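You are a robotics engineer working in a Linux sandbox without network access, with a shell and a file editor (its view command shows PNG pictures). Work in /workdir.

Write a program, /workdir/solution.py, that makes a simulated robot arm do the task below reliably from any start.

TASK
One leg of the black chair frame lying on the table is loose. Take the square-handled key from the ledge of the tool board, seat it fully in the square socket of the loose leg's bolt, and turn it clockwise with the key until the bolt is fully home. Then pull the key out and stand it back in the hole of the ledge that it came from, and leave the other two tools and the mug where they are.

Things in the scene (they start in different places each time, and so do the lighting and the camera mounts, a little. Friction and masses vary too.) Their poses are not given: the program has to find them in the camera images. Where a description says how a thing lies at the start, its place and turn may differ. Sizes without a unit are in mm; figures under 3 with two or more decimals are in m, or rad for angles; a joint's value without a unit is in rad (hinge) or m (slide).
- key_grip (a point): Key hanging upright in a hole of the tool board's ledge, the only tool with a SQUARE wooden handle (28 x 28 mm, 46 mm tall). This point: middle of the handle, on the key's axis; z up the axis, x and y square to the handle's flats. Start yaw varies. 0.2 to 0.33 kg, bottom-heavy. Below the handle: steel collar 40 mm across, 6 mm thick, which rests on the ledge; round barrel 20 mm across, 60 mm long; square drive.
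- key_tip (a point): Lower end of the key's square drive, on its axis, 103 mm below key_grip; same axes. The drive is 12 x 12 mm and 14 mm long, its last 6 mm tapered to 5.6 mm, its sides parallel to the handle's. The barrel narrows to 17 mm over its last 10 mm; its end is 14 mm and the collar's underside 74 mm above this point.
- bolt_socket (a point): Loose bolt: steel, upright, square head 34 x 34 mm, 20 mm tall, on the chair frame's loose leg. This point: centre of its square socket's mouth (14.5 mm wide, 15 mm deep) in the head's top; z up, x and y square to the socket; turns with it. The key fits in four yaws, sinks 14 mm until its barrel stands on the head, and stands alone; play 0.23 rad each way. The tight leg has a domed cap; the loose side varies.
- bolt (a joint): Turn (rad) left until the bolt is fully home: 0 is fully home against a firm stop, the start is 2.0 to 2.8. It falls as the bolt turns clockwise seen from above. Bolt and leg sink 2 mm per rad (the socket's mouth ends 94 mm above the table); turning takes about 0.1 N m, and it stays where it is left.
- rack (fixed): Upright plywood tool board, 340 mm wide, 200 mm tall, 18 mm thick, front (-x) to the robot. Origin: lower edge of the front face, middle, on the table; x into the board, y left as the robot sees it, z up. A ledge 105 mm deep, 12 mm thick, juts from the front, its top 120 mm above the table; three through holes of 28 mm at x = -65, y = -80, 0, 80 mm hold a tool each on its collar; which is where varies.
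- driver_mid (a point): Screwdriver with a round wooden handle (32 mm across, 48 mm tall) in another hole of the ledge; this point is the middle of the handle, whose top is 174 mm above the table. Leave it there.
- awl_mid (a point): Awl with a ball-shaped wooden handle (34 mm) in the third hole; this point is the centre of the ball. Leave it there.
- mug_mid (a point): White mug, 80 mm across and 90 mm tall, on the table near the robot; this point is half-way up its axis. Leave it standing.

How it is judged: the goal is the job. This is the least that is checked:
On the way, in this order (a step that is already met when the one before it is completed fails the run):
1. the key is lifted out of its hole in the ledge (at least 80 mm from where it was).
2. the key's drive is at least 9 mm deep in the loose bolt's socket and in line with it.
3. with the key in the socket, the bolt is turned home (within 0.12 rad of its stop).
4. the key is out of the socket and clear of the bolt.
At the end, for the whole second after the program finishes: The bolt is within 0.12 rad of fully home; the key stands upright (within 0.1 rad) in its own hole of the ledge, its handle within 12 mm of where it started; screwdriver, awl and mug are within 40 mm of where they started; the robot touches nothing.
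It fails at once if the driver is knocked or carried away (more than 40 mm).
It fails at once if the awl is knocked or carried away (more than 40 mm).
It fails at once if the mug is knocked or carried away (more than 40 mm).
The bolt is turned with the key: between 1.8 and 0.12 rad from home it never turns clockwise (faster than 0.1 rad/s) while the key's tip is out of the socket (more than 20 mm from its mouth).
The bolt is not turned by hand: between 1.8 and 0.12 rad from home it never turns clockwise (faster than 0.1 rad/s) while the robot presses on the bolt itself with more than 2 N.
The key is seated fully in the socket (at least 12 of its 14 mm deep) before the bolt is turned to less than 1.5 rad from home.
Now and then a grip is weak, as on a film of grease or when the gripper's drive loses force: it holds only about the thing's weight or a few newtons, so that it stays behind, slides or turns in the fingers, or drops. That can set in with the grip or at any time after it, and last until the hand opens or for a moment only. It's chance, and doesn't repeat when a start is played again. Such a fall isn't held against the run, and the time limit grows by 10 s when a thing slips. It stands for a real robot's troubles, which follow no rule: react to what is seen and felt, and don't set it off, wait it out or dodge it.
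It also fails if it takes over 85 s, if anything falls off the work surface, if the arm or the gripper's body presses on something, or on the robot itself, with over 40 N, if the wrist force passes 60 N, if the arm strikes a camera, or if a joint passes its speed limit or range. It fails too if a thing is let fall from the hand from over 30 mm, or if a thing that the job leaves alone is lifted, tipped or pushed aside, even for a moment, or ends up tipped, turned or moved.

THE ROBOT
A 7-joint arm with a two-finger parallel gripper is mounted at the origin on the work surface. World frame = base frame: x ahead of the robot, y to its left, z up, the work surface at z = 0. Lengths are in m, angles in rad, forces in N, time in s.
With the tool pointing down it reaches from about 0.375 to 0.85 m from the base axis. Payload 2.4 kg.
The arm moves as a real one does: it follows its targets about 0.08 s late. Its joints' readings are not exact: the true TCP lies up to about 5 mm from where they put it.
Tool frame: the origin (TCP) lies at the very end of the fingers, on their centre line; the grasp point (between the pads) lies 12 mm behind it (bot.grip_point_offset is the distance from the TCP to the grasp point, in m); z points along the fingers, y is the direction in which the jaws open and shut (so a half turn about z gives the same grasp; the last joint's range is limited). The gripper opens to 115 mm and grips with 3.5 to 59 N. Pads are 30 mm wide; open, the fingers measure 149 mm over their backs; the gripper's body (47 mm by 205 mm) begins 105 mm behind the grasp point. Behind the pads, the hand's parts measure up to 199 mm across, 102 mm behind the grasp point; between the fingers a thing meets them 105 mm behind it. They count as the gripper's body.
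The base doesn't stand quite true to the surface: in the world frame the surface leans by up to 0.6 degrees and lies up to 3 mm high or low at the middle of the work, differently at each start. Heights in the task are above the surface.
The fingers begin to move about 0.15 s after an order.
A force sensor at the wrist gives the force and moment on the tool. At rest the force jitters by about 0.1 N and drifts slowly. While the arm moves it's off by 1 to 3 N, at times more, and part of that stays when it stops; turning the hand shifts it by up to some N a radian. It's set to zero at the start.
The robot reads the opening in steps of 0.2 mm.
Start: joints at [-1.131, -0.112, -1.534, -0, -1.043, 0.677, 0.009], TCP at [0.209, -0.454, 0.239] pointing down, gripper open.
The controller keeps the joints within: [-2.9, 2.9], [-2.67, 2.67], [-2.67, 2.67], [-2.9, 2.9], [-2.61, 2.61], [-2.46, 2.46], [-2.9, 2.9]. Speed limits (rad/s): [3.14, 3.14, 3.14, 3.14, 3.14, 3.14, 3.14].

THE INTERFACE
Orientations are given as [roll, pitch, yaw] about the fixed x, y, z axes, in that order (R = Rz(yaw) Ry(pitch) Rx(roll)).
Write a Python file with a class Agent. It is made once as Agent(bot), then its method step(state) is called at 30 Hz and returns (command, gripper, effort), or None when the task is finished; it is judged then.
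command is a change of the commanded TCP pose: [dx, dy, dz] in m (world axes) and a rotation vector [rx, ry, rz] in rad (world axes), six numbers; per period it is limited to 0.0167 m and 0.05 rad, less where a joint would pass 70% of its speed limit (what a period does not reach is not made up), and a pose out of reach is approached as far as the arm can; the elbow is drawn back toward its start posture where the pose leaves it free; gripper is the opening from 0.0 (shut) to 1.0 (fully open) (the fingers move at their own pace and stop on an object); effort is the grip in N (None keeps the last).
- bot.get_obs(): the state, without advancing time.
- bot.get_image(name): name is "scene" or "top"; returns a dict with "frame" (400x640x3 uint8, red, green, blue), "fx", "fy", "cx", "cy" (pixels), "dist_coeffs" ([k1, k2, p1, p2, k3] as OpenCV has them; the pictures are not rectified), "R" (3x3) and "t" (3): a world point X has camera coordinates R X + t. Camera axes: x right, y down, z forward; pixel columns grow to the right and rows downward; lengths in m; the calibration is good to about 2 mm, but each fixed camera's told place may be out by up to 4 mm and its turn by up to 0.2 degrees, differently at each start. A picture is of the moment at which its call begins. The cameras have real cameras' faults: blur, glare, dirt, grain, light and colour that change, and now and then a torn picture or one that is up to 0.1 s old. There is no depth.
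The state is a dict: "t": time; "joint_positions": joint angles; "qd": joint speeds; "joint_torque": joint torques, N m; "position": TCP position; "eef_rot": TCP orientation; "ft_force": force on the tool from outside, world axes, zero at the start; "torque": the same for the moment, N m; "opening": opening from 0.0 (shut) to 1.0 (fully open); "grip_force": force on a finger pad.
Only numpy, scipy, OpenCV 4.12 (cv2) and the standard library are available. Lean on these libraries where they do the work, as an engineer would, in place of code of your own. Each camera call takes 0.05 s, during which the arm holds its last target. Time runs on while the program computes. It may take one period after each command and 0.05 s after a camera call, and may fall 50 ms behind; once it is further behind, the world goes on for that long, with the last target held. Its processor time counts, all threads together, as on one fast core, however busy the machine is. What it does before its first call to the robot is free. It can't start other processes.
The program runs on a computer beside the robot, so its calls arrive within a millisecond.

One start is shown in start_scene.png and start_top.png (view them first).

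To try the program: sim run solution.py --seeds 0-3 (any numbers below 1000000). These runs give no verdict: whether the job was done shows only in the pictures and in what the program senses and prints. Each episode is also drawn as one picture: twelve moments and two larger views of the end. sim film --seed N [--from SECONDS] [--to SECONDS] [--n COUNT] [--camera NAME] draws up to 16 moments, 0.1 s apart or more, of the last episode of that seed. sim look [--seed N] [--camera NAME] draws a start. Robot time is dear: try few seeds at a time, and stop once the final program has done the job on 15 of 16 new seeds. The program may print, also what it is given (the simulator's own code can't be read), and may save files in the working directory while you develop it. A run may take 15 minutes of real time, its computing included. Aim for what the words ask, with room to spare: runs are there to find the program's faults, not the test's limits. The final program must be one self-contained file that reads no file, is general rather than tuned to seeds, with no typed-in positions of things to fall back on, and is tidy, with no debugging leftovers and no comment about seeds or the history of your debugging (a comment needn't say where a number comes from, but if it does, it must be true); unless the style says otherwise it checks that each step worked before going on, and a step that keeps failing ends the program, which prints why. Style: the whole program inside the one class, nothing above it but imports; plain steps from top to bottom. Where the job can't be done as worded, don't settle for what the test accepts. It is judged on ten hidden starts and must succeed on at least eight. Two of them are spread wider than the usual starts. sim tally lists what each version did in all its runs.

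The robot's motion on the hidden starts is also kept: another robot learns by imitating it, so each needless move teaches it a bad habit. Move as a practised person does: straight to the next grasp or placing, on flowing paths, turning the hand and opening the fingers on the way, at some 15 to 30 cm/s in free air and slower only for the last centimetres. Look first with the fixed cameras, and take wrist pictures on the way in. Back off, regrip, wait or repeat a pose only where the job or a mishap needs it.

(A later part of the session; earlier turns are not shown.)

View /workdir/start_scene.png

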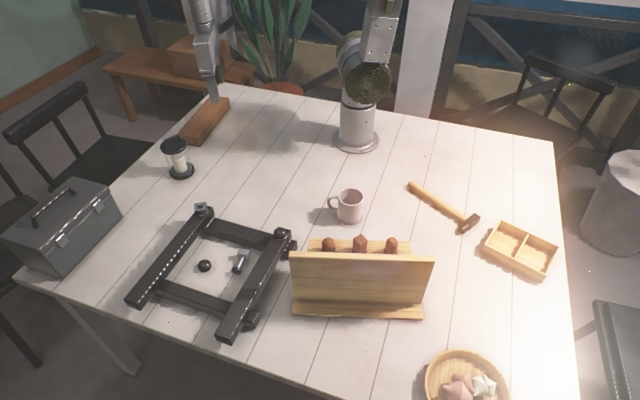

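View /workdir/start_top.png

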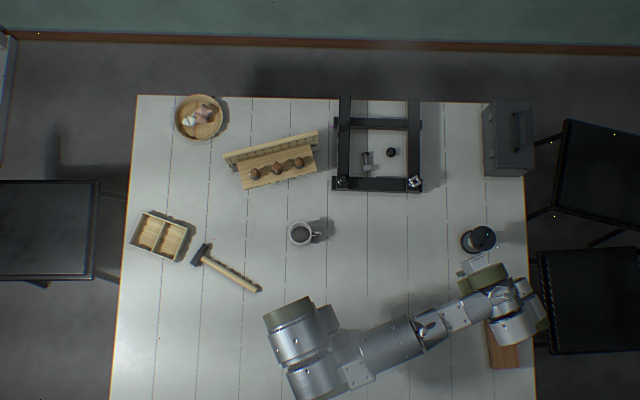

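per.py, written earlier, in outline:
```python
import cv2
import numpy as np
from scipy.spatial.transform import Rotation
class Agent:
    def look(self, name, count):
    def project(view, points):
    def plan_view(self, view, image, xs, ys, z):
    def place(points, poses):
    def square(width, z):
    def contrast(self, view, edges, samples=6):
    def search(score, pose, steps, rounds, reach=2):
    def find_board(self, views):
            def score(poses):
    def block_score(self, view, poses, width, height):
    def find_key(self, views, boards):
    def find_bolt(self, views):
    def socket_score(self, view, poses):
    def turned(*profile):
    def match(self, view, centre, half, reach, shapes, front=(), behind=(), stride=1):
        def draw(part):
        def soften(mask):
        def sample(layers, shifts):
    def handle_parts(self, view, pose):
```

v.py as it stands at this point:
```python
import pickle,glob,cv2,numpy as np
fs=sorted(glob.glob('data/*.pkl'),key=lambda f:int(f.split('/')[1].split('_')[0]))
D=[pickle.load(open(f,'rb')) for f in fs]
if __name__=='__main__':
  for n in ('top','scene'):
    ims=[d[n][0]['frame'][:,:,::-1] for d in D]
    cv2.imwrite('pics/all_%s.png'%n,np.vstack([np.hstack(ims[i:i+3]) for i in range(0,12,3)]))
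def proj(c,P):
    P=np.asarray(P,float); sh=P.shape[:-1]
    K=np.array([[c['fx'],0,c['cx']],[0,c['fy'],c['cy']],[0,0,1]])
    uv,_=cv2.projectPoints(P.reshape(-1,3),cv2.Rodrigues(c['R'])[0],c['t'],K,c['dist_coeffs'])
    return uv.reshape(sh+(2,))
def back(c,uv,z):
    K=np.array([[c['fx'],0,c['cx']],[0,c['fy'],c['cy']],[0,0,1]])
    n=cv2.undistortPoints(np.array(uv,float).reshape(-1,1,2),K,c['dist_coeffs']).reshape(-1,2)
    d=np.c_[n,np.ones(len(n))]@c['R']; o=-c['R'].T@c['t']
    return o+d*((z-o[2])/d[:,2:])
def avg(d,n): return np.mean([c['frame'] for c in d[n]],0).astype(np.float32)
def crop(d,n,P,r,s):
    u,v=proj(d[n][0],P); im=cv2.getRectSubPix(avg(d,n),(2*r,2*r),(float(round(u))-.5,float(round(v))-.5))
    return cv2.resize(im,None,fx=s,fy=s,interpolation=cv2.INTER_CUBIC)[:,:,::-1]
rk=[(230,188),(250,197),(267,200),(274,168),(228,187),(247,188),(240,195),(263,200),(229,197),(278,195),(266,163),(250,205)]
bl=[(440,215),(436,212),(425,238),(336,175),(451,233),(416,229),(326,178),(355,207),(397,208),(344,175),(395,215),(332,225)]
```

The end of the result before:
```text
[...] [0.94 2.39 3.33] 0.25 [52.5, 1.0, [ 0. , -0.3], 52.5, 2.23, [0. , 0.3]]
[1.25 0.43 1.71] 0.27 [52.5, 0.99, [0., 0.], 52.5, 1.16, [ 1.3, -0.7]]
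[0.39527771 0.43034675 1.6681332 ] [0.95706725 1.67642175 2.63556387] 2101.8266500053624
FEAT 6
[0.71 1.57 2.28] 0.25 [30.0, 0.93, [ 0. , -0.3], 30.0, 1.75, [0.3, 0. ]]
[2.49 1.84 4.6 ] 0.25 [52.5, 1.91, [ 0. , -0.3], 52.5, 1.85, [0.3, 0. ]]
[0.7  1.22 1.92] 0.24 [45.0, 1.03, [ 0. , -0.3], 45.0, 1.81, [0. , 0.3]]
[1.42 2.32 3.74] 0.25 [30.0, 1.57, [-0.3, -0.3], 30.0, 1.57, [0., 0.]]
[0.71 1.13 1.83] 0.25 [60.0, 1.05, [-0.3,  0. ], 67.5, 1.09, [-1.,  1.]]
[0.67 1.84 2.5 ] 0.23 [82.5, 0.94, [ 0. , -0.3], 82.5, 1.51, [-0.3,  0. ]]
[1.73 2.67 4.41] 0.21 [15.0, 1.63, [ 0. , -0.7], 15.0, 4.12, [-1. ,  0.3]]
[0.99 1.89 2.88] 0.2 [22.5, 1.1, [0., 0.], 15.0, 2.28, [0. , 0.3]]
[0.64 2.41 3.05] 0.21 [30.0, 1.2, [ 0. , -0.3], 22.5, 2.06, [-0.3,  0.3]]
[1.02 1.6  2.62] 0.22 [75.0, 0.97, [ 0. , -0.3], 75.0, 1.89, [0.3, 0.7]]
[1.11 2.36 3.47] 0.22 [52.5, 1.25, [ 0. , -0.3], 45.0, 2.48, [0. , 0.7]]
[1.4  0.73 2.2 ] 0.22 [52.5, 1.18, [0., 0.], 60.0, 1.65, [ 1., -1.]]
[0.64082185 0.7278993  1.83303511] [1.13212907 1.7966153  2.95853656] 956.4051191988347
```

```bash
cd /workdir; mkdir -p logs; cat > e1.py <<'E'
import sys; sys.path.insert(0,'/workdir')
import per, numpy as np, cv2, pickle, os
from scipy.spatial.transform import Rotation as Ro
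from scipy.interpolate import BSpline
class Agent(per.Agent):
    def __init__(s,bot):
        s.bot=bot; s.__dict__.update(R0=.013,R1=.0155,Z1=.010,R2=.010,Z2=.024,RB=.0165,BZ=-.006,SH=.002,ZT=.023,RC=.019,BL=(.7,.7),W=np.ones(3),SG=-1)
        s.g=s.job(); s.log=[]; s.pics=[]; s.tag=''; s.grip=1; s.eff=40
    def step(s,st):
        s.st=st
        try: next(s.g)
        except StopIteration:
            pickle.dump((s.log,s.pics,s.info),open('logs/e1_%.3f.pkl'%s.info['key'][0],'wb')); return None
        d=s.ref-s.sent; s.sent=s.ref.copy()
        s.log.append(dict(st,ref=s.ref.copy(),tag=s.tag))
        return [*d[:3],0,0,d[3]],s.grip,s.eff
    def snap(s):
        s.pics.append((s.tag,s.st,s.bot.get_image('scene'),s.bot.get_image('top')))
    def move(s,pts,v=.28):
        P=np.array([s.ref]+list(pts)); k=min(3,len(P)-1)
        c=BSpline(np.r_[[0]*k,np.linspace(0,1,len(P)-k+1),[1]*k],P,k)(np.linspace(0,1,200))
        L=np.r_[0,np.cumsum(np.linalg.norm(np.diff(c,axis=0)*[1,1,1,.15],axis=1))]
        n=int(30*max(1.5*L[-1]/v,np.sqrt(6*L[-1]/.8)))+1
        for u in np.arange(1,n+1)/n:
            s.ref=np.array([np.interp(L[-1]*u*u*(3-2*u),L,c[:,i]) for i in range(4)]); yield
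    def wait(s,n):
        for _ in range(n): yield
    def job(s):
        V={n:s.look(n,3) for n in ('top','scene')}
        for v in V.values():
            x=v['rgb'];R,G,B=x[...,0],x[...,1],x[...,2];L=.25*R+.6*G+.15*B
            v['feat']=np.dstack([np.sqrt(L),(R-1.5*G+.5*B)/np.sqrt(L+10),(R-B)/np.sqrt(L+10)])
        b,_=s.find_board(V); o=s.find_key(V,b)
        C=[r['top'][0]+r['scene'][0] for r in o]; i=np.argmin([c[:12].min()-c[12:].min() for c in C]); ky=C[i][:12].argmin()*np.pi/24
        key=s.place(np.array([-.065,.08*(i-1),.149]),b['top'])[0]
        o=s.find_bolt(V); bolt,_=s.search(lambda p:s.socket_score(V['top'],p),o[0,:4],(.001,.001,0,.08),2)
        s.info=dict(V=V,b=b,key=key,ky=ky,bolt=bolt)
        st=s.st; s.ref=np.array([.209,-.454,.239,2.0]); s.sent=s.ref.copy()
        q=np.pi/2; want=b['top'][3]+np.pi; y=ky+q*round((want-ky)/q)
        print(key,ky,y,bolt)
        s.grip=.5; s.tag='go'
        yield from s.move([[.28,-.33,.3,2.2],[key[0]-.05,key[1]-.1,.3,y],[*key[:2],.28,y],[*key[:2],.19,y]])
        yield from s.wait(15); s.snap()
        s.tag='down'; yield from s.move([[*key[:2],.139,y]]); yield from s.wait(15); s.snap()
        s.tag='close'; s.grip=0; yield from s.wait(35); s.snap()
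        s.tag='lift'; yield from s.move([[*key[:2],.25,y]]); yield from s.wait(15); s.snap()
        want=np.arctan2(bolt[1],bolt[0])+np.pi+1.3; y2=bolt[3]+q*round((want-bolt[3])/q)
        s.tag='carry'; yield from s.move([[*key[:2],.32,y],[*bolt[:2],.32,y2],[*bolt[:2],.099+.093+.02,y2]]); yield from s.wait(20); s.snap()
        s.tag='touch'; f0=s.st['ft_force'].copy()
        while s.st['ft_force'][2]-f0[2]<10 and s.ref[2]>.16:
            s.ref=s.ref-[0,0,.0005,0]; yield
        yield from s.wait(20); s.snap()
        s.tag='up'; yield from s.move([s.ref+[0,0,.04,0]]); yield from s.wait(10); s.snap()
        s.tag='spin'; yield from s.move([s.ref+[0,0,0,-3]]); yield from s.wait(15); s.snap()
E
sim run e1.py --seeds 0-2; ls logs pics; python3 -c "import matplotlib"
```

```text
seed 0: ran (24.39 s, 0.49 s of it while the program computed)
  peaks (forces smoothed over 0.04 s; joint_speed as a share of its limit): {'wrist_N': 11.04, 'joint_speed': 0.48}
  printed:
    [0.5495228  0.32588932 0.149     ] 0.5235987755982988 3.665191429188092 [ 0.4666 -0.405   0.099   0.112 ]
seed 1: ran (22.53 s, 0.5 s of it while the program computed)
  peaks (forces smoothed over 0.04 s; joint_speed as a share of its limit): {'wrist_N': 11.01, 'joint_speed': 0.48}
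  printed:
    [0.52504157 0.276156   0.149     ] 0.916297857297023 4.057890510886816 [ 0.468      -0.3816      0.099       1.04719755]
seed 2: ran (22.15 s, 0.45 s of it while the program computed)
  peaks (forces smoothed over 0.04 s; joint_speed as a share of its limit): {'wrist_N': 12.36, 'joint_speed': 0.48}
  printed:
    [0.56645928 0.11111535 0.149     ] 0.7853981633974483 3.9269908169872414 [ 0.371      -0.3454      0.099       0.60359878]
seed 0 drawn, picture: /workdir/pics/film_15_0.png
seed 1 drawn, picture: /workdir/pics/film_15_1.png
seed 2 drawn, picture: /workdir/pics/film_15_2.png
3 run
logs:
e1_0.525.pkl
e1_0.550.pkl
e1_0.566.pkl

pics:
all_scene.png
all_top.png
bolt.png
c.png
film_15_0.png
film_15_1.png
film_15_2.png
look_1.png
rack0.png
rack1.png
Traceback (most recent call last):
  File "<string>", line 1, in <module>
    import matplotlib
ModuleNotFoundError: No module named 'matplotlib'
```

View /workdir/pics/film_15_0.png

```bash
cd /workdir; cat > l.py <<'E'
import pickle,glob,numpy as np,cv2,sys
from v import proj
np.set_printoptions(linewidth=220,suppress=True,precision=2)
rows=[]
for f in ('0.550','0.525','0.566'):
    log,pics,info=pickle.load(open('logs/e1_%s.pkl'%f,'rb'))
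    if f!='0.525':
      for i,l in enumerate(log):
        if i%(3 if l['tag'] in('close','touch') else 9)==0 and (f=='0.550' or l['tag'] in ('close','touch')): print('%.2f %5s'%(l['t'],l['tag']),(l['position']*1e3).round(1),((l['position']-l['ref'][:3])*1e3).round(1),np.round([(l['eef_rot'][0]%6.2832-3.1416)*1e3,l['eef_rot'][1]*1e3,((l['eef_rot'][2]-l['ref'][3]+3.1416)%6.2832-3.1416)*1e3]),'q7 %.2f'%l['joint_positions'][6],l['ft_force'],(l['torque']*1e3).round(),'%.1f %.1f'%(l['opening']*115,l['grip_force']))
    for k in (2,3):
      r=[]
      for p in pics[:7]:
        u=np.round(proj(p[k],p[1]['position']-[0,0,.03])); r.append(cv2.resize(cv2.getRectSubPix(p[k]['frame'],(69,81),tuple(u))[:,:,::-1],None,fx=4,fy=4,interpolation=cv2.INTER_CUBIC))
      rows.append(np.hstack(r))
cv2.imwrite('pics/c.png',np.vstack([rows[i] for i in (0,2,4,1,5)]))
E
python3 l.py
```

View /workdir/pics/c.png

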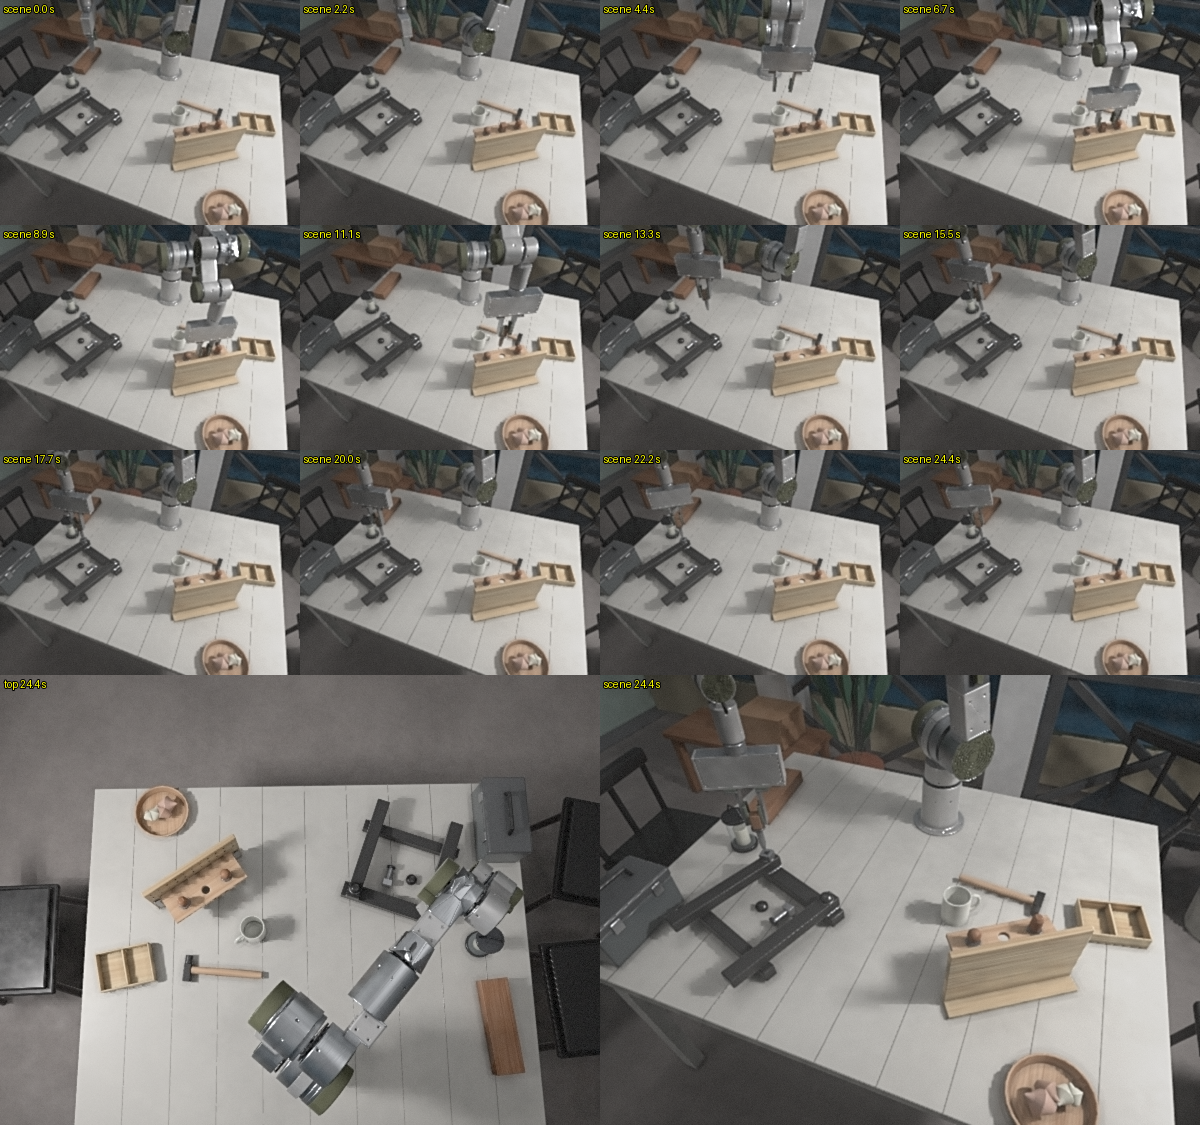

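```text
0.00    go [ 208.1 -452.6  235.5] [-1.   1.3 -3.6] [ 0. -8.  1.] q7 0.01 [0. 0. 0.] [-3. -2. -4.] 115.1 0.0
1.09    go [ 211.1 -451.8  239.9] [-3.1 -7.1 -3.4] [ 0.  0. -8.] q7 0.01 [-0.25 -0.54 -0.15] [-55. -14. -11.] 101.7 0.0
1.39    go [ 221.9 -432.   249.4] [ -4.8 -10.6  -3.1] [  0.   2. -16.] q7 0.01 [-0.29  1.02 -0.81] [20. 25. -1.] 64.7 0.0
1.69    go [ 238.4 -399.1  259.8] [ -6.7 -14.   -3.7] [  0.   1. -26.] q7 0.01 [-0.45 -0.66 -0.82] [-9. 29.  3.] 57.4 0.0
1.99    go [ 259.7 -354.8  270.7] [ -8.1 -17.4  -3.3] [  0.   1. -36.] q7 0.02 [-0.19  0.52  0.09] [-6. 32.  0.] 57.4 0.0
2.29    go [ 284.5 -300.6  280.6] [ -9.1 -20.4  -2.2] [  0.   2. -45.] q7 0.02 [0.45 0.74 0.67] [ 9. 35. -8.] 57.4 0.0
2.59    go [ 312.  -238.6  288.4] [ -9.7 -22.8  -1.2] [ -0.   3. -52.] q7 0.04 [-2.48 -0.51  0.17] [-1. 48. -9.] 57.4 0.0
2.89    go [ 341.  -170.5  293.8] [-10.2 -24.3  -0.2] [ -0.   4. -56.] q7 0.06 [-1.25 -2.05  1.02] [ 8. 56. -0.] 57.4 0.0
3.19    go [367.4 -97.8 295.5] [-13.8 -24.1  -0.9] [  0.  -0. -58.] q7 0.09 [-1.51 -1.59  1.04] [ -2.  22. -10.] 57.4 0.0
3.49    go [396.6 -24.9 296.5] [-14.8 -24.8  -0.5] [  0.  -2. -58.] q7 0.11 [-1.23  0.9  -1.39] [ -4.  70. -13.] 57.4 0.0
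3.79    go [426.1  47.5 295.8] [-14.8 -24.9  -0.2] [  0.  -3. -56.] q7 0.11 [-1.85 -1.98  0.34] [ -5.  65. -25.] 57.4 0.0
4.09    go [454.9 117.6 293.8] [-14.6 -24.3  -0.2] [  0.  -4. -50.] q7 0.09 [-1.64 -1.95  0.5 ] [ -8.  60. -19.] 57.4 0.0
4.39    go [482.5 183.5 290.3] [-14.  -22.8   0.3] [  0.  -6. -40.] q7 0.06 [-3.47  0.54 -0.42] [-15.  66. -17.] 57.4 0.0
4.69    go [508.  242.9 282.8] [-12.9 -20.    2.3] [  0.  -7. -29.] q7 0.03 [-3.06 -3.08  0.69] [ -8.  51. -19.] 57.4 0.0
4.99    go [529.7 291.7 265. ] [-10.3 -14.    7.6] [  0.  -8. -13.] q7 0.01 [-0.38 -1.07  0.51] [ -2.  55. -20.] 57.4 0.0
5.29    go [544.6 319.  233.7] [-3.5 -4.  11.3] [-0. -4.  1.] q7 0.01 [-1.35 -1.98 -0.99] [ -1.  54. -22.] 57.4 0.0
5.59    go [548.8 324.7 203.9] [-0.7 -1.   6.4] [-0. -1.  2.] q7 0.02 [-3.14 -0.78  0.24] [-37.  72. -25.] 57.4 0.0
5.89    go [549.2 325.4 190.2] [-0.3 -0.5  0.2] [-0. -0.  2.] q7 0.02 [-2.03 -1.91  0.02] [-29.  78. -19.] 57.4 0.0
6.19    go [549.4 325.7 189.7] [-0.2 -0.2 -0.3] [-0.  0.  2.] q7 0.02 [-2.15 -1.44 -0.4 ] [-38.  76. -19.] 57.4 0.0
6.59  down [549.8 325.6 189.5] [ 0.3 -0.2  5.3] [0. 1. 2.] q7 0.02 [-2.27 -1.47  0.01] [-32.  66. -32.] 57.4 0.0
6.89  down [548.9 325.2 161.3] [-0.6 -0.7 10.2] [ 0. -2.  2.] q7 0.02 [-2.09 -1.9   1.48] [-32.  91. -16.] 57.4 0.0
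7.19  down [548.4 324.9 137.1] [-1.2 -1.  -1.9] [ 0. -3.  2.] q7 0.02 [-2.15 -1.23 -0.49] [-31.  82. -21.] 57.4 0.0
7.49  down [549.5 325.5 138.1] [-0.  -0.4 -0.9] [0. 0. 2.] q7 0.02 [-1.89 -1.22  0.51] [-28.  58. -26.] 57.4 0.0
7.79 close [549.2 325.4 137.7] [-0.3 -0.5 -1.3] [ 0. -1.  2.] q7 0.02 [-1.88 -0.9  -0.24] [-11.  69. -22.] 57.4 0.0
7.89 close [549.3 325.4 137.8] [-0.2 -0.5 -1.2] [ 0. -0.  2.] q7 0.02 [-1.75 -1.07  0.2 ] [-31.  68. -16.] 57.0 0.0
7.99 close [549.5 325.5 137.8] [-0.  -0.4 -1.2] [0. 0. 2.] q7 0.02 [-2.41 -1.69 -0.22] [-38.  56. -28.] 48.0 0.0
8.09 close [549.5 325.5 137.7] [-0.1 -0.4 -1.3] [ 0. -0.  2.] q7 0.02 [-2.04 -1.02  0.03] [-27.  58. -20.] 36.0 0.0
8.19 close [549.6 325.7 137.9] [ 0.  -0.2 -1.1] [0. 0. 2.] q7 0.02 [-1.88 -1.34  0.53] [-66.  36. -17.] 27.8 40.0
8.29 close [549.6 325.6 137.9] [ 0.1 -0.2 -1.1] [0. 0. 2.] q7 0.02 [-1.73 -1.24  0.68] [ -9.  16. -31.] 27.8 40.0
8.39 close [549.6 325.6 137.9] [ 0.  -0.3 -1.1] [0. 1. 2.] q7 0.02 [-1.89 -1.04  1.19] [103.  11. -38.] 27.8 40.0
8.49 close [549.6 325.6 137.9] [ 0.  -0.3 -1.1] [0. 1. 2.] q7 0.02 [-1.57 -0.72  1.36] [149. -20. -28.] 27.8 40.0
8.59 close [549.3 325.4 137.9] [-0.2 -0.5 -1.1] [ 0. -0.  2.] q7 0.02 [-1.76 -0.99 -0.12] [ 73. -26. -25.] 27.8 40.0
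8.69 close [549.1 325.3 137.9] [-0.4 -0.6 -1.1] [ 0. -1.  2.] q7 0.02 [-1.98 -1.2  -0.54] [ 28. -21. -30.] 27.8 40.0
8.79 close [549.  325.3 137.9] [-0.5 -0.6 -1.1] [ 0. -1.  2.] q7 0.02 [-1.79 -1.23 -1.1 ] [ 27.   5. -25.] 27.8 40.0
9.19  lift [549.1 325.3 141.4] [ -0.4  -0.5 -15. ] [ 0. -2.  2.] q7 0.02 [-1.36 -2.16 -3.63] [ -4.  -9. -23.] 27.8 40.0
9.49  lift [550.1 325.9 188.7] [  0.6   0.  -17.6] [0. 2. 2.] q7 0.02 [-3.63 -1.06 -1.36] [-25.  63. -36.] 27.8 40.0
9.79  lift [550.  325.8 237.3] [ 0.5 -0.1 -9.1] [0. 2. 2.] q7 0.02 [-2.75 -0.88 -1.42] [-26.  63. -20.] 27.8 40.0
10.09  lift [549.1 325.4 249.3] [-0.4 -0.5 -0.7] [ 0. -1.  2.] q7 0.02 [-2.19 -1.29 -2.75] [-42.  88. -24.] 27.8 40.0
10.39  lift [549.2 325.3 249.9] [-0.3 -0.6 -0.1] [ 0. -0.  2.] q7 0.02 [-2.18 -1.33 -2.4 ] [-38.  80.  -9.] 27.8 40.0
10.79 carry [547.2 324.5 251.5] [-1.8  3.7 -8.3] [-0. -5.  5.] q7 0.02 [-3.62 -2.49 -2.84] [-36.  95. -26.] 27.8 40.0
11.09 carry [548.3 306.9 272.7] [ 2.6 14.5 -0.9] [-0.  8. 11.] q7 0.00 [-1.26 -2.38 -1.65] [ 49.  -4. -26.] 27.8 40.0
11.39 carry [541.9 262.1 281.4] [ 1.5 17.3 -2.7] [-0. -0. 12.] q7 -0.03 [-2.15 -1.45 -2.64] [  7.  34. -22.] 27.8 40.0
11.69 carry [535.5 204.5 289.7] [ 2.1 21.5 -2. ] [-0.  0. 14.] q7 -0.08 [-2.55 -3.06 -0.54] [ -7.  75. -15.] 27.8 40.0
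11.99 carry [527.6 135.6 296.1] [ 2.5 24.7 -0.5] [ 0.  1. 16.] q7 -0.16 [-1.89 -1.11 -2.57] [  1.  57. -16.] 27.8 40.0
12.29 carry [518.8  58.6 299.4] [ 2.6 26.7  0.9] [ 0.  2. 17.] q7 -0.25 [-1.88 -0.32 -3.07] [ -6.  75. -21.] 27.8 40.0
12.59 carry [509.4 -22.8 299.6] [ 2.6 27.5  2.1] [ 1.  3. 17.] q7 -0.36 [-2.68  0.2  -2.19] [-11.  71. -25.] 27.8 40.0
12.89 carry [ 498.3 -104.9  298.2] [ 0.7 27.3  4.9] [ 2.  3. 16.] q7 -0.48 [-3.1  -1.75 -2.03] [-32.  68.  -6.] 27.8 40.0
13.19 carry [ 487.5 -183.8  289.5] [-1.2 26.6  3.5] [-0. -0. 15.] q7 -0.59 [-1.92 -0.32 -1.3 ] [-31.  49. -15.] 27.8 40.0
13.49 carry [ 480.1 -257.4  279.7] [-0.6 23.5  4.4] [ 1.  1. 13.] q7 -0.68 [-3.66 -0.34 -2.71] [-16.  64. -25.] 27.8 40.0
13.79 carry [ 472.9 -320.7  266.2] [-1.1 19.3  5.4] [ 1.  1. 11.] q7 -0.75 [-3.25 -3.26 -0.91] [-30.  62. -20.] 27.8 40.0
14.09 carry [ 469.4 -370.7  248.1] [ 0.3 12.4  6. ] [-0. -0.  8.] q7 -0.79 [-3.46 -0.44 -0.72] [-55.  69. -18.] 27.8 40.0
14.39 carry [ 466.2 -399.1  227. ] [-0.6  4.2  6.1] [-2. -2.  4.] q7 -0.82 [-1.78 -1.72 -2.66] [-74.  69. -15.] 27.8 40.0
14.69 carry [ 466.6 -404.8  212.9] [-0.   0.2  0.9] [-1. -0.  2.] q7 -0.82 [-2.12 -0.51 -3.01] [ 16.  77. -29.] 27.8 40.0
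14.99 carry [ 466.9 -405.2  212. ] [ 0.3 -0.2  0. ] [0. 1. 2.] q7 -0.82 [-1.91 -0.72 -2.3 ] [ -6.  71. -25.] 27.8 40.0
15.29 carry [ 466.6 -405.4  211.8] [ 0.  -0.4 -0.2] [0. 1. 2.] q7 -0.82 [-2.17 -0.62 -2.24] [-14.  67. -14.] 27.8 40.0
15.49 touch [ 466.6 -405.5  211.7] [ 0.  -0.5  0.7] [1. 1. 2.] q7 -0.82 [-2.18 -0.94 -2.1 ] [-13.  64. -30.] 27.8 40.0
15.59 touch [ 466.7 -405.5  211.1] [ 0.1 -0.5  1.6] [1. 1. 2.] q7 -0.82 [-1.67 -1.36 -1.83] [-35.  46. -19.] 27.8 40.0
15.69 touch [ 466.2 -405.1  209. ] [-0.4 -0.1  1. ] [-0. -0.  2.] q7 -0.82 [-1.4  -0.88 -2.66] [  4.  55. -19.] 27.8 40.0
15.79 touch [ 466.  -404.9  207.1] [-0.6  0.1  0.6] [-1. -1.  2.] q7 -0.82 [-1.53 -0.32 -2.59] [  9.  76. -18.] 27.8 40.0
15.89 touch [ 466.4 -405.2  205.9] [-0.2 -0.2  0.9] [-0. -0.  2.] q7 -0.82 [-1.81 -0.6  -2.33] [ -8.  67. -15.] 27.8 40.0
15.99 touch [ 466.4 -405.2  204.5] [-0.2 -0.2  1. ] [-0.  0.  2.] q7 -0.82 [-2.29 -0.47 -1.97] [ -3.  68. -20.] 27.8 40.0
16.09 touch [ 466.4 -405.2  203. ] [-0.2 -0.2  1. ] [-0.  0.  2.] q7 -0.82 [-1.66 -0.38 -2.09] [  6.  74. -23.] 27.8 40.0
16.19 touch [ 466.4 -405.3  201.5] [-0.2 -0.3  1. ] [-0.  0.  2.] q7 -0.82 [-1.49 -0.81 -2.46] [-18.  66. -16.] 27.8 40.0
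16.29 touch [ 466.4 -405.3  200. ] [-0.2 -0.3  1. ] [-0.  0.  2.] q7 -0.82 [-1.84 -1.13 -2.07] [-11.  66. -27.] 27.8 40.0
16.39 touch [ 466.4 -405.3  198.5] [-0.2 -0.3  1. ] [-0.  0.  2.] q7 -0.82 [-2.59 -1.25 -1.99] [-19.  69. -19.] 27.8 40.0
16.49 touch [ 466.4 -405.3  197. ] [-0.2 -0.3  1. ] [-0.  0.  2.] q7 -0.82 [-1.76 -0.56 -2.28] [  9.  40. -16.] 27.8 40.0
16.59 touch [ 466.4 -405.3  195.5] [-0.2 -0.3  1. ] [-0.  0.  2.] q7 -0.82 [-2.16 -0.8  -2.51] [ 6. 63. -9.] 27.8 40.0
16.69 touch [ 466.4 -405.3  194. ] [-0.2 -0.3  1. ] [-0.  0.  2.] q7 -0.82 [-2.61 -0.25 -2.27] [-5. 69. -7.] 27.8 40.0
16.79 touch [ 466.4 -405.3  192.5] [-0.2 -0.3  1. ] [-0.  0.  2.] q7 -0.82 [-1.94 -0.73 -2.61] [ -3.  59. -18.] 27.8 40.0
16.89 touch [ 466.4 -405.3  191. ] [-0.2 -0.3  1. ] [-0.  0.  2.] q7 -0.82 [-1.2  -1.04 -2.  ] [-23.  58. -14.] 27.8 40.0
16.99 touch [ 466.4 -405.3  189.5] [-0.2 -0.3  1. ] [-0.  0.  2.] q7 -0.82 [-1.8  -1.16 -2.14] [-21.  54. -17.] 27.8 40.0
17.09 touch [ 466.4 -405.3  188. ] [-0.2 -0.3  1. ] [-0.  0.  2.] q7 -0.82 [-1.74 -0.79 -1.45] [-11.  63. -12.] 27.8 40.0
17.19 touch [ 466.4 -405.3  186.5] [-0.2 -0.3  1. ] [-0.  0.  2.] q7 -0.82 [-1.83 -0.88 -2.22] [ -8.  64. -30.] 27.8 40.0
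17.29 touch [ 466.4 -405.3  185. ] [-0.2 -0.3  1. ] [-0.  0.  2.] q7 -0.82 [-2.12 -0.89 -2.28] [-9. 48. -2.] 27.8 40.0
17.39 touch [ 466.4 -405.3  183.5] [-0.2 -0.3  1. ] [-0.  0.  2.] q7 -0.82 [-1.78 -1.04 -2.32] [ -9.  52. -11.] 27.8 40.0
17.49 touch [ 466.7 -405.4  182.1] [ 0.1 -0.4  1.1] [0. 1. 2.] q7 -0.82 [-1.51 -0.97 -2.46] [ -2. -64. -21.] 27.8 40.0
17.59 touch [ 467.2 -405.6  180.8] [ 0.6 -0.6  1.3] [1. 2. 2.] q7 -0.82 [-1.25 -0.37 -2.01] [  46. -261.  -24.] 27.8 40.0
17.69 touch [ 467.5 -405.7  179.6] [ 0.9 -0.7  1.6] [2. 2. 2.] q7 -0.82 [-1.21 -0.39 -1.9 ] [  62. -430.  -25.] 27.8 40.0
17.79 touch [ 467.6 -405.6  177.7] [ 1.  -0.6  1.2] [1. 2. 2.] q7 -0.82 [-0.05 -0.53 -1.63] [  28. -609.  -29.] 27.8 40.0
17.89 touch [ 467.5 -405.6  176.2] [ 0.9 -0.6  1.2] [1. 2. 2.] q7 -0.82 [ 0.64  0.1  -1.86] [  17. -716.  -26.] 27.8 40.0
17.99 touch [ 467.5 -405.6  174.8] [ 0.9 -0.6  1.3] [1. 2. 2.] q7 -0.82 [ 0.42 -0.55 -1.54] [ -61. -756.  -24.] 27.8 40.0
18.09 touch [ 467.5 -405.6  173.3] [ 0.9 -0.6  1.3] [1. 2. 2.] q7 -0.82 [ 0.58 -1.11 -1.14] [-130. -833.  -23.] 27.8 40.0
18.19 touch [ 467.6 -405.6  172. ] [ 1.  -0.6  1.5] [1. 2. 2.] q7 -0.82 [ 0.64 -1.27  4.52] [ -19. -748.   -6.] 27.8 40.0
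18.29 touch [ 467.6 -405.6  171.9] [ 1.  -0.6  2.4] [2. 3. 2.] q7 -0.82 [0.65 0.03 7.81] [ 285. -656.  -19.] 27.8 40.0
18.39 touch [ 467.6 -405.6  171.9] [ 1.  -0.6  2.4] [2. 3. 2.] q7 -0.82 [ 0.2   0.31 10.44] [ 439. -542.  -29.] 27.8 40.0
18.49 touch [ 467.6 -405.6  171.9] [ 1.  -0.6  2.4] [2. 3. 2.] q7 -0.82 [ 0.2   0.47 10.49] [ 469. -528.  -28.] 27.8 40.0
18.59 touch [ 467.6 -405.6  171.9] [ 1.  -0.6  2.4] [2. 3. 2.] q7 -0.82 [ 0.11  0.5  10.64] [ 473. -519.  -29.] 27.8 40.0
18.69 touch [ 467.6 -405.6  171.9] [ 1.  -0.6  2.4] [2. 3. 2.] q7 -0.82 [ 0.07  0.46 10.52] [ 471. -518.  -17.] 27.8 40.0
18.79 touch [ 467.6 -405.6  171.9] [ 1.  -0.6  2.4] [2. 3. 2.] q7 -0.82 [ 0.17  0.43 10.58] [ 487. -498.  -34.] 27.8 40.0
18.89 touch [ 467.6 -405.6  171.9] [ 1.  -0.6  2.4] [2. 3. 2.] q7 -0.82 [ 0.17  0.59 10.67] [ 479. -512.  -32.] 27.8 40.0
19.09    up [ 467.6 -405.6  171.9] [ 1.  -0.6  0.9] [2. 3. 2.] q7 -0.82 [ 0.05  0.42 10.55] [ 480. -485.  -26.] 27.8 40.0
19.39    up [ 467.4 -405.7  180. ] [  0.8  -0.7 -18.1] [-1. -0.  2.] q7 -0.82 [ 2.48 -2.56 -4.97] [ -520. -1369.    -4.] 27.8 40.0
19.69    up [ 465.8 -406.3  209. ] [-0.8 -1.3 -0.5] [ 1. -1.  1.] q7 -0.82 [-2.27 -1.37 -1.31] [-61.  76. -22.] 27.8 40.0
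20.09  spin [ 465.3 -405.5  208.5] [-1.3 -0.5 -1. ] [-0. -3.  8.] q7 -0.82 [-1.62 -0.69 -2.4 ] [ -1.  56. -12.] 27.8 40.0
20.39  spin [ 465.5 -405.4  208.9] [-1.1 -0.4 -0.6] [ 0. -2. 84.] q7 -0.72 [-1.62 -0.11 -1.81] [ -0.  34. -16.] 27.8 40.0
20.69  spin [ 465.5 -405.4  208.9] [-1.1 -0.4 -0.6] [  1.  -2. 143.] q7 -0.41 [-0.26  0.04 -3.36] [ 17.  51. -10.] 27.8 40.0
20.99  spin [ 465.5 -405.4  208.9] [-1.1 -0.4 -0.6] [  1.  -1. 198.] q7 0.03 [-1.2  -1.21 -2.01] [ -3.  17. -10.] 27.8 40.0
21.29  spin [ 465.5 -405.4  208.9] [-1.1 -0.4 -0.6] [  2.  -1. 296.] q7 0.48 [-0.31  1.53 -2.53] [18.  9. -4.] 27.8 40.0
21.59  spin [ 465.5 -405.4  208.9] [-1.1 -0.4 -0.6] [  2.   0. 383.] q7 0.93 [ 0.14  0.62 -2.57] [  9. -31.  -6.] 27.8 40.0
21.89  spin [ 465.5 -405.4  208.9] [-1.1 -0.4 -0.6] [  2.   1. 392.] q7 1.37 [ 1.35 -1.9  -2.17] [-35. -31. -11.] 27.8 40.0
22.19  spin [ 465.5 -405.4  208.9] [-1.1 -0.4 -0.6] [  1.   1. 337.] q7 1.74 [ 1.34 -0.65 -3.06] [-28. -38. -18.] 27.8 40.0
22.49  spin [ 465.5 -405.4  208.9] [-1.1 -0.4 -0.6] [  1.   2. 259.] q7 1.92 [ 0.76 -1.69 -2.31] [-64. -19. -19.] 27.8 40.0
22.79  spin [ 465.8 -405.1  208.9] [-0.8 -0.1 -0.6] [  1.   1. 248.] q7 1.93 [ 1.33 -1.81 -2.47] [-50. -23. -12.] 27.8 40.0
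6.95 close [566.  110.6 137.6] [-0.5 -0.5 -1.4] [-0. -1.  2.] q7 -0.59 [-0.33  0.54 -0.28] [ 7. 11. -2.] 57.4 0.0
7.05 close [566.3 110.7 138. ] [-0.1 -0.4 -1. ] [ 0. -0.  2.] q7 -0.59 [-0.29  0.58  0.29] [ 0. -4.  9.] 57.0 0.0
7.15 close [566.  110.6 137.7] [-0.4 -0.5 -1.3] [-0. -1.  2.] q7 -0.59 [-0.25  0.61  0.18] [13. 23. -6.] 48.0 0.0
7.25 close [566.1 110.9 137.9] [-0.3 -0.2 -1.1] [-0. -0.  2.] q7 -0.59 [-1.23  1.48  0.55] [314.  80.   8.] 36.0 0.6
7.35 close [565.1 111.6 137.9] [-1.4  0.5 -1.1] [-2. -2.  2.] q7 -0.59 [-3.65  3.2   2.13] [574. 573. -28.] 27.8 40.0
7.45 close [565.1 111.7 137.9] [-1.4  0.5 -1.1] [-2. -2.  2.] q7 -0.59 [-3.28  3.35  2.7 ] [677. 705. -25.] 27.8 40.0
7.55 close [565.1 111.6 137.9] [-1.3  0.5 -1.1] [-2. -2.  2.] q7 -0.59 [-3.33  3.62  2.97] [754. 742. -27.] 27.8 40.0
7.65 close [565.1 111.6 137.9] [-1.3  0.5 -1.1] [-2. -2.  2.] q7 -0.59 [-3.5   3.51  2.82] [736. 741. -24.] 27.8 40.0
7.75 close [565.1 111.7 137.9] [-1.3  0.5 -1.1] [-2. -2.  2.] q7 -0.59 [-3.48  3.46  2.49] [696. 722. -23.] 27.8 40.0
7.85 close [565.1 111.7 137.9] [-1.3  0.5 -1.1] [-2. -2.  2.] q7 -0.59 [-3.44  3.3   2.6 ] [645. 710. -22.] 27.8 40.0
7.95 close [565.1 111.7 137.9] [-1.4  0.5 -1.1] [-2. -2.  2.] q7 -0.59 [-3.38  3.25  2.65] [636. 702. -25.] 27.8 40.0
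13.45 touch [ 370.8 -345.6  211.4] [-0.2 -0.2  0.9] [-0.  0.  2.] q7 -1.35 [-0.61  0.33 -3.13] [48.  4.  7.] 27.8 40.0
13.55 touch [ 371.2 -346.   210.7] [ 0.2 -0.6  1.7] [1. 1. 2.] q7 -1.35 [-0.44  0.5  -2.99] [  5. -26.   9.] 27.8 40.0
13.65 touch [ 370.9 -345.7  208.7] [-0.1 -0.3  1.2] [0. 0. 2.] q7 -1.35 [ 0.2   0.31 -2.85] [ 35.  -1. -15.] 27.8 40.0
13.75 touch [ 370.7 -345.5  206.9] [-0.3 -0.1  0.9] [-1.  0.  2.] q7 -1.35 [-0.09  0.32 -3.73] [22. -9.  1.] 27.8 40.0
13.85 touch [ 370.9 -345.7  205.5] [-0.1 -0.3  1. ] [-0.  0.  2.] q7 -1.35 [ 0.12 -0.12 -3.49] [ 25. -12.   4.] 27.8 40.0
13.95 touch [ 370.9 -345.6  204. ] [-0.1 -0.2  1. ] [-0.  0.  2.] q7 -1.35 [-0.24  0.59 -3.1 ] [23. -7. -5.] 27.8 40.0
14.05 touch [ 370.9 -345.6  202.5] [-0.1 -0.2  1. ] [-0.  0.  2.] q7 -1.35 [-0.1   0.58 -3.11] [ 30. -26.   8.] 27.8 40.0
14.15 touch [ 370.9 -345.6  201. ] [-0.1 -0.2  1. ] [-0.  0.  2.] q7 -1.35 [ 0.29  0.46 -2.92] [ 29. -12.  -6.] 27.8 40.0
14.25 touch [ 370.9 -345.6  199.5] [-0.1 -0.2  1. ] [-0.  0.  2.] q7 -1.35 [-0.15  0.58 -3.27] [39. -5.  1.] 27.8 40.0
14.35 touch [ 370.9 -345.6  198. ] [-0.1 -0.2  1. ] [-0.  0.  2.] q7 -1.35 [-0.3   0.37 -3.34] [32. -6.  3.] 27.8 40.0
14.45 touch [ 370.9 -345.6  196.5] [-0.1 -0.2  1. ] [-0.  0.  2.] q7 -1.35 [-0.24  0.5  -3.09] [24.  3. -2.] 27.8 40.0
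14.55 touch [ 370.9 -345.6  195. ] [-0.1 -0.2  1. ] [-0.  0.  2.] q7 -1.35 [-0.66  0.57 -3.55] [43. -6. -7.] 27.8 40.0
14.65 touch [ 370.9 -345.6  193.5] [-0.1 -0.2  1. ] [-0.  0.  2.] q7 -1.35 [-0.19  0.88 -2.8 ] [28. -5. -5.] 27.8 40.0
14.75 touch [ 370.9 -345.6  192. ] [-0.1 -0.2  1. ] [-0.  0.  2.] q7 -1.35 [ 0.03  0.43 -2.95] [ 15. -16.  -0.] 27.8 40.0
14.85 touch [ 370.9 -345.6  190.5] [-0.1 -0.2  1. ] [-0.  0.  2.] q7 -1.35 [-0.34  0.56 -3.55] [41. -4.  7.] 27.8 40.0
14.95 touch [ 370.9 -345.6  189. ] [-0.1 -0.2  1. ] [-0.  0.  2.] q7 -1.35 [-0.67  0.16 -3.11] [23. -8. -2.] 27.8 40.0
15.05 touch [ 370.9 -345.6  187.5] [-0.1 -0.2  1. ] [-0.  0.  2.] q7 -1.35 [-0.43  0.61 -3.  ] [ 29. -15.   0.] 27.8 40.0
15.15 touch [ 370.8 -345.6  186. ] [-0.2 -0.2  1. ] [-0.  0.  2.] q7 -1.35 [-0.49  0.85 -2.6 ] [83. 25.  6.] 27.8 40.0
15.25 touch [ 370.4 -345.1  184.5] [-0.6  0.3  1. ] [-2.  0.  2.] q7 -1.35 [-1.29  1.47 -2.77] [235. 138.   0.] 27.8 40.0
15.35 touch [ 370.  -344.7  182.9] [-1.   0.7  0.9] [-3. -0.  2.] q7 -1.35 [-1.41  2.14 -1.45] [446. 312.  -6.] 27.8 40.0
15.45 touch [ 369.6 -344.3  181.4] [-1.4  1.1  0.9] [-4. -0.  2.] q7 -1.35 [-1.85  2.6   0.84] [663. 491.  -5.] 27.8 40.0
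15.55 touch [ 369.5 -344.2  179.9] [-1.5  1.2  0.9] [-5. -0.  2.] q7 -1.35 [-2.36  3.08 -2.16] [804. 605.  -3.] 27.8 40.0
15.65 touch [ 369.5 -344.1  177.6] [-1.5  1.3  0.1] [-5. -1.  2.] q7 -1.35 [-2.07  3.27 -2.59] [903. 666.   7.] 27.8 40.0
15.75 touch [ 369.5 -344.1  176.4] [-1.5  1.3  0.4] [-5. -0.  2.] q7 -1.35 [-2.92  3.97 -2.09] [1080.  791.    4.] 27.8 40.0
15.85 touch [ 369.6 -344.1  175. ] [-1.4  1.3  0.5] [-5. -0.  2.] q7 -1.35 [-3.34  4.63 -1.87] [1228.  919.    5.] 27.8 40.0
15.95 touch [ 369.6 -344.1  173.6] [-1.4  1.3  0.6] [-5. -0.  2.] q7 -1.35 [-3.34  4.96  4.31] [1382. 1079.    0.] 27.8 40.0
16.05 touch [ 369.7 -344.1  173.6] [-1.3  1.3  1.6] [-4. -0.  2.] q7 -1.35 [-4.58  5.95  7.51] [1760. 1383.   -3.] 27.8 40.1
16.15 touch [ 369.7 -344.2  173.5] [-1.3  1.2  1.5] [-4. -0.  2.] q7 -1.35 [-4.95  6.4  10.21] [1887. 1498.    3.] 27.8 40.1
16.25 touch [ 369.7 -344.2  173.5] [-1.3  1.2  1.5] [-4. -0.  2.] q7 -1.35 [-4.92  6.46 10.18] [1917. 1503.   -3.] 27.8 40.1
16.35 touch [ 369.7 -344.2  173.5] [-1.3  1.2  1.5] [-4. -0.  2.] q7 -1.35 [-4.71  6.49 10.3 ] [1911. 1486.    0.] 27.8 40.1
16.45 touch [ 369.7 -344.2  173.5] [-1.3  1.2  1.5] [-4. -0.  2.] q7 -1.35 [-4.88  6.45 10.17] [1914. 1486.    1.] 27.8 40.1
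16.55 touch [ 369.7 -344.2  173.5] [-1.3  1.2  1.5] [-4. -0.  2.] q7 -1.35 [-4.69  6.43 10.21] [1906. 1493.   -8.] 27.8 40.1
16.65 touch [ 369.7 -344.2  173.5] [-1.3  1.2  1.5] [-4. -0.  2.] q7 -1.35 [-4.87  6.46 10.22] [1920. 1490.   -1.] 27.8 40.1
```

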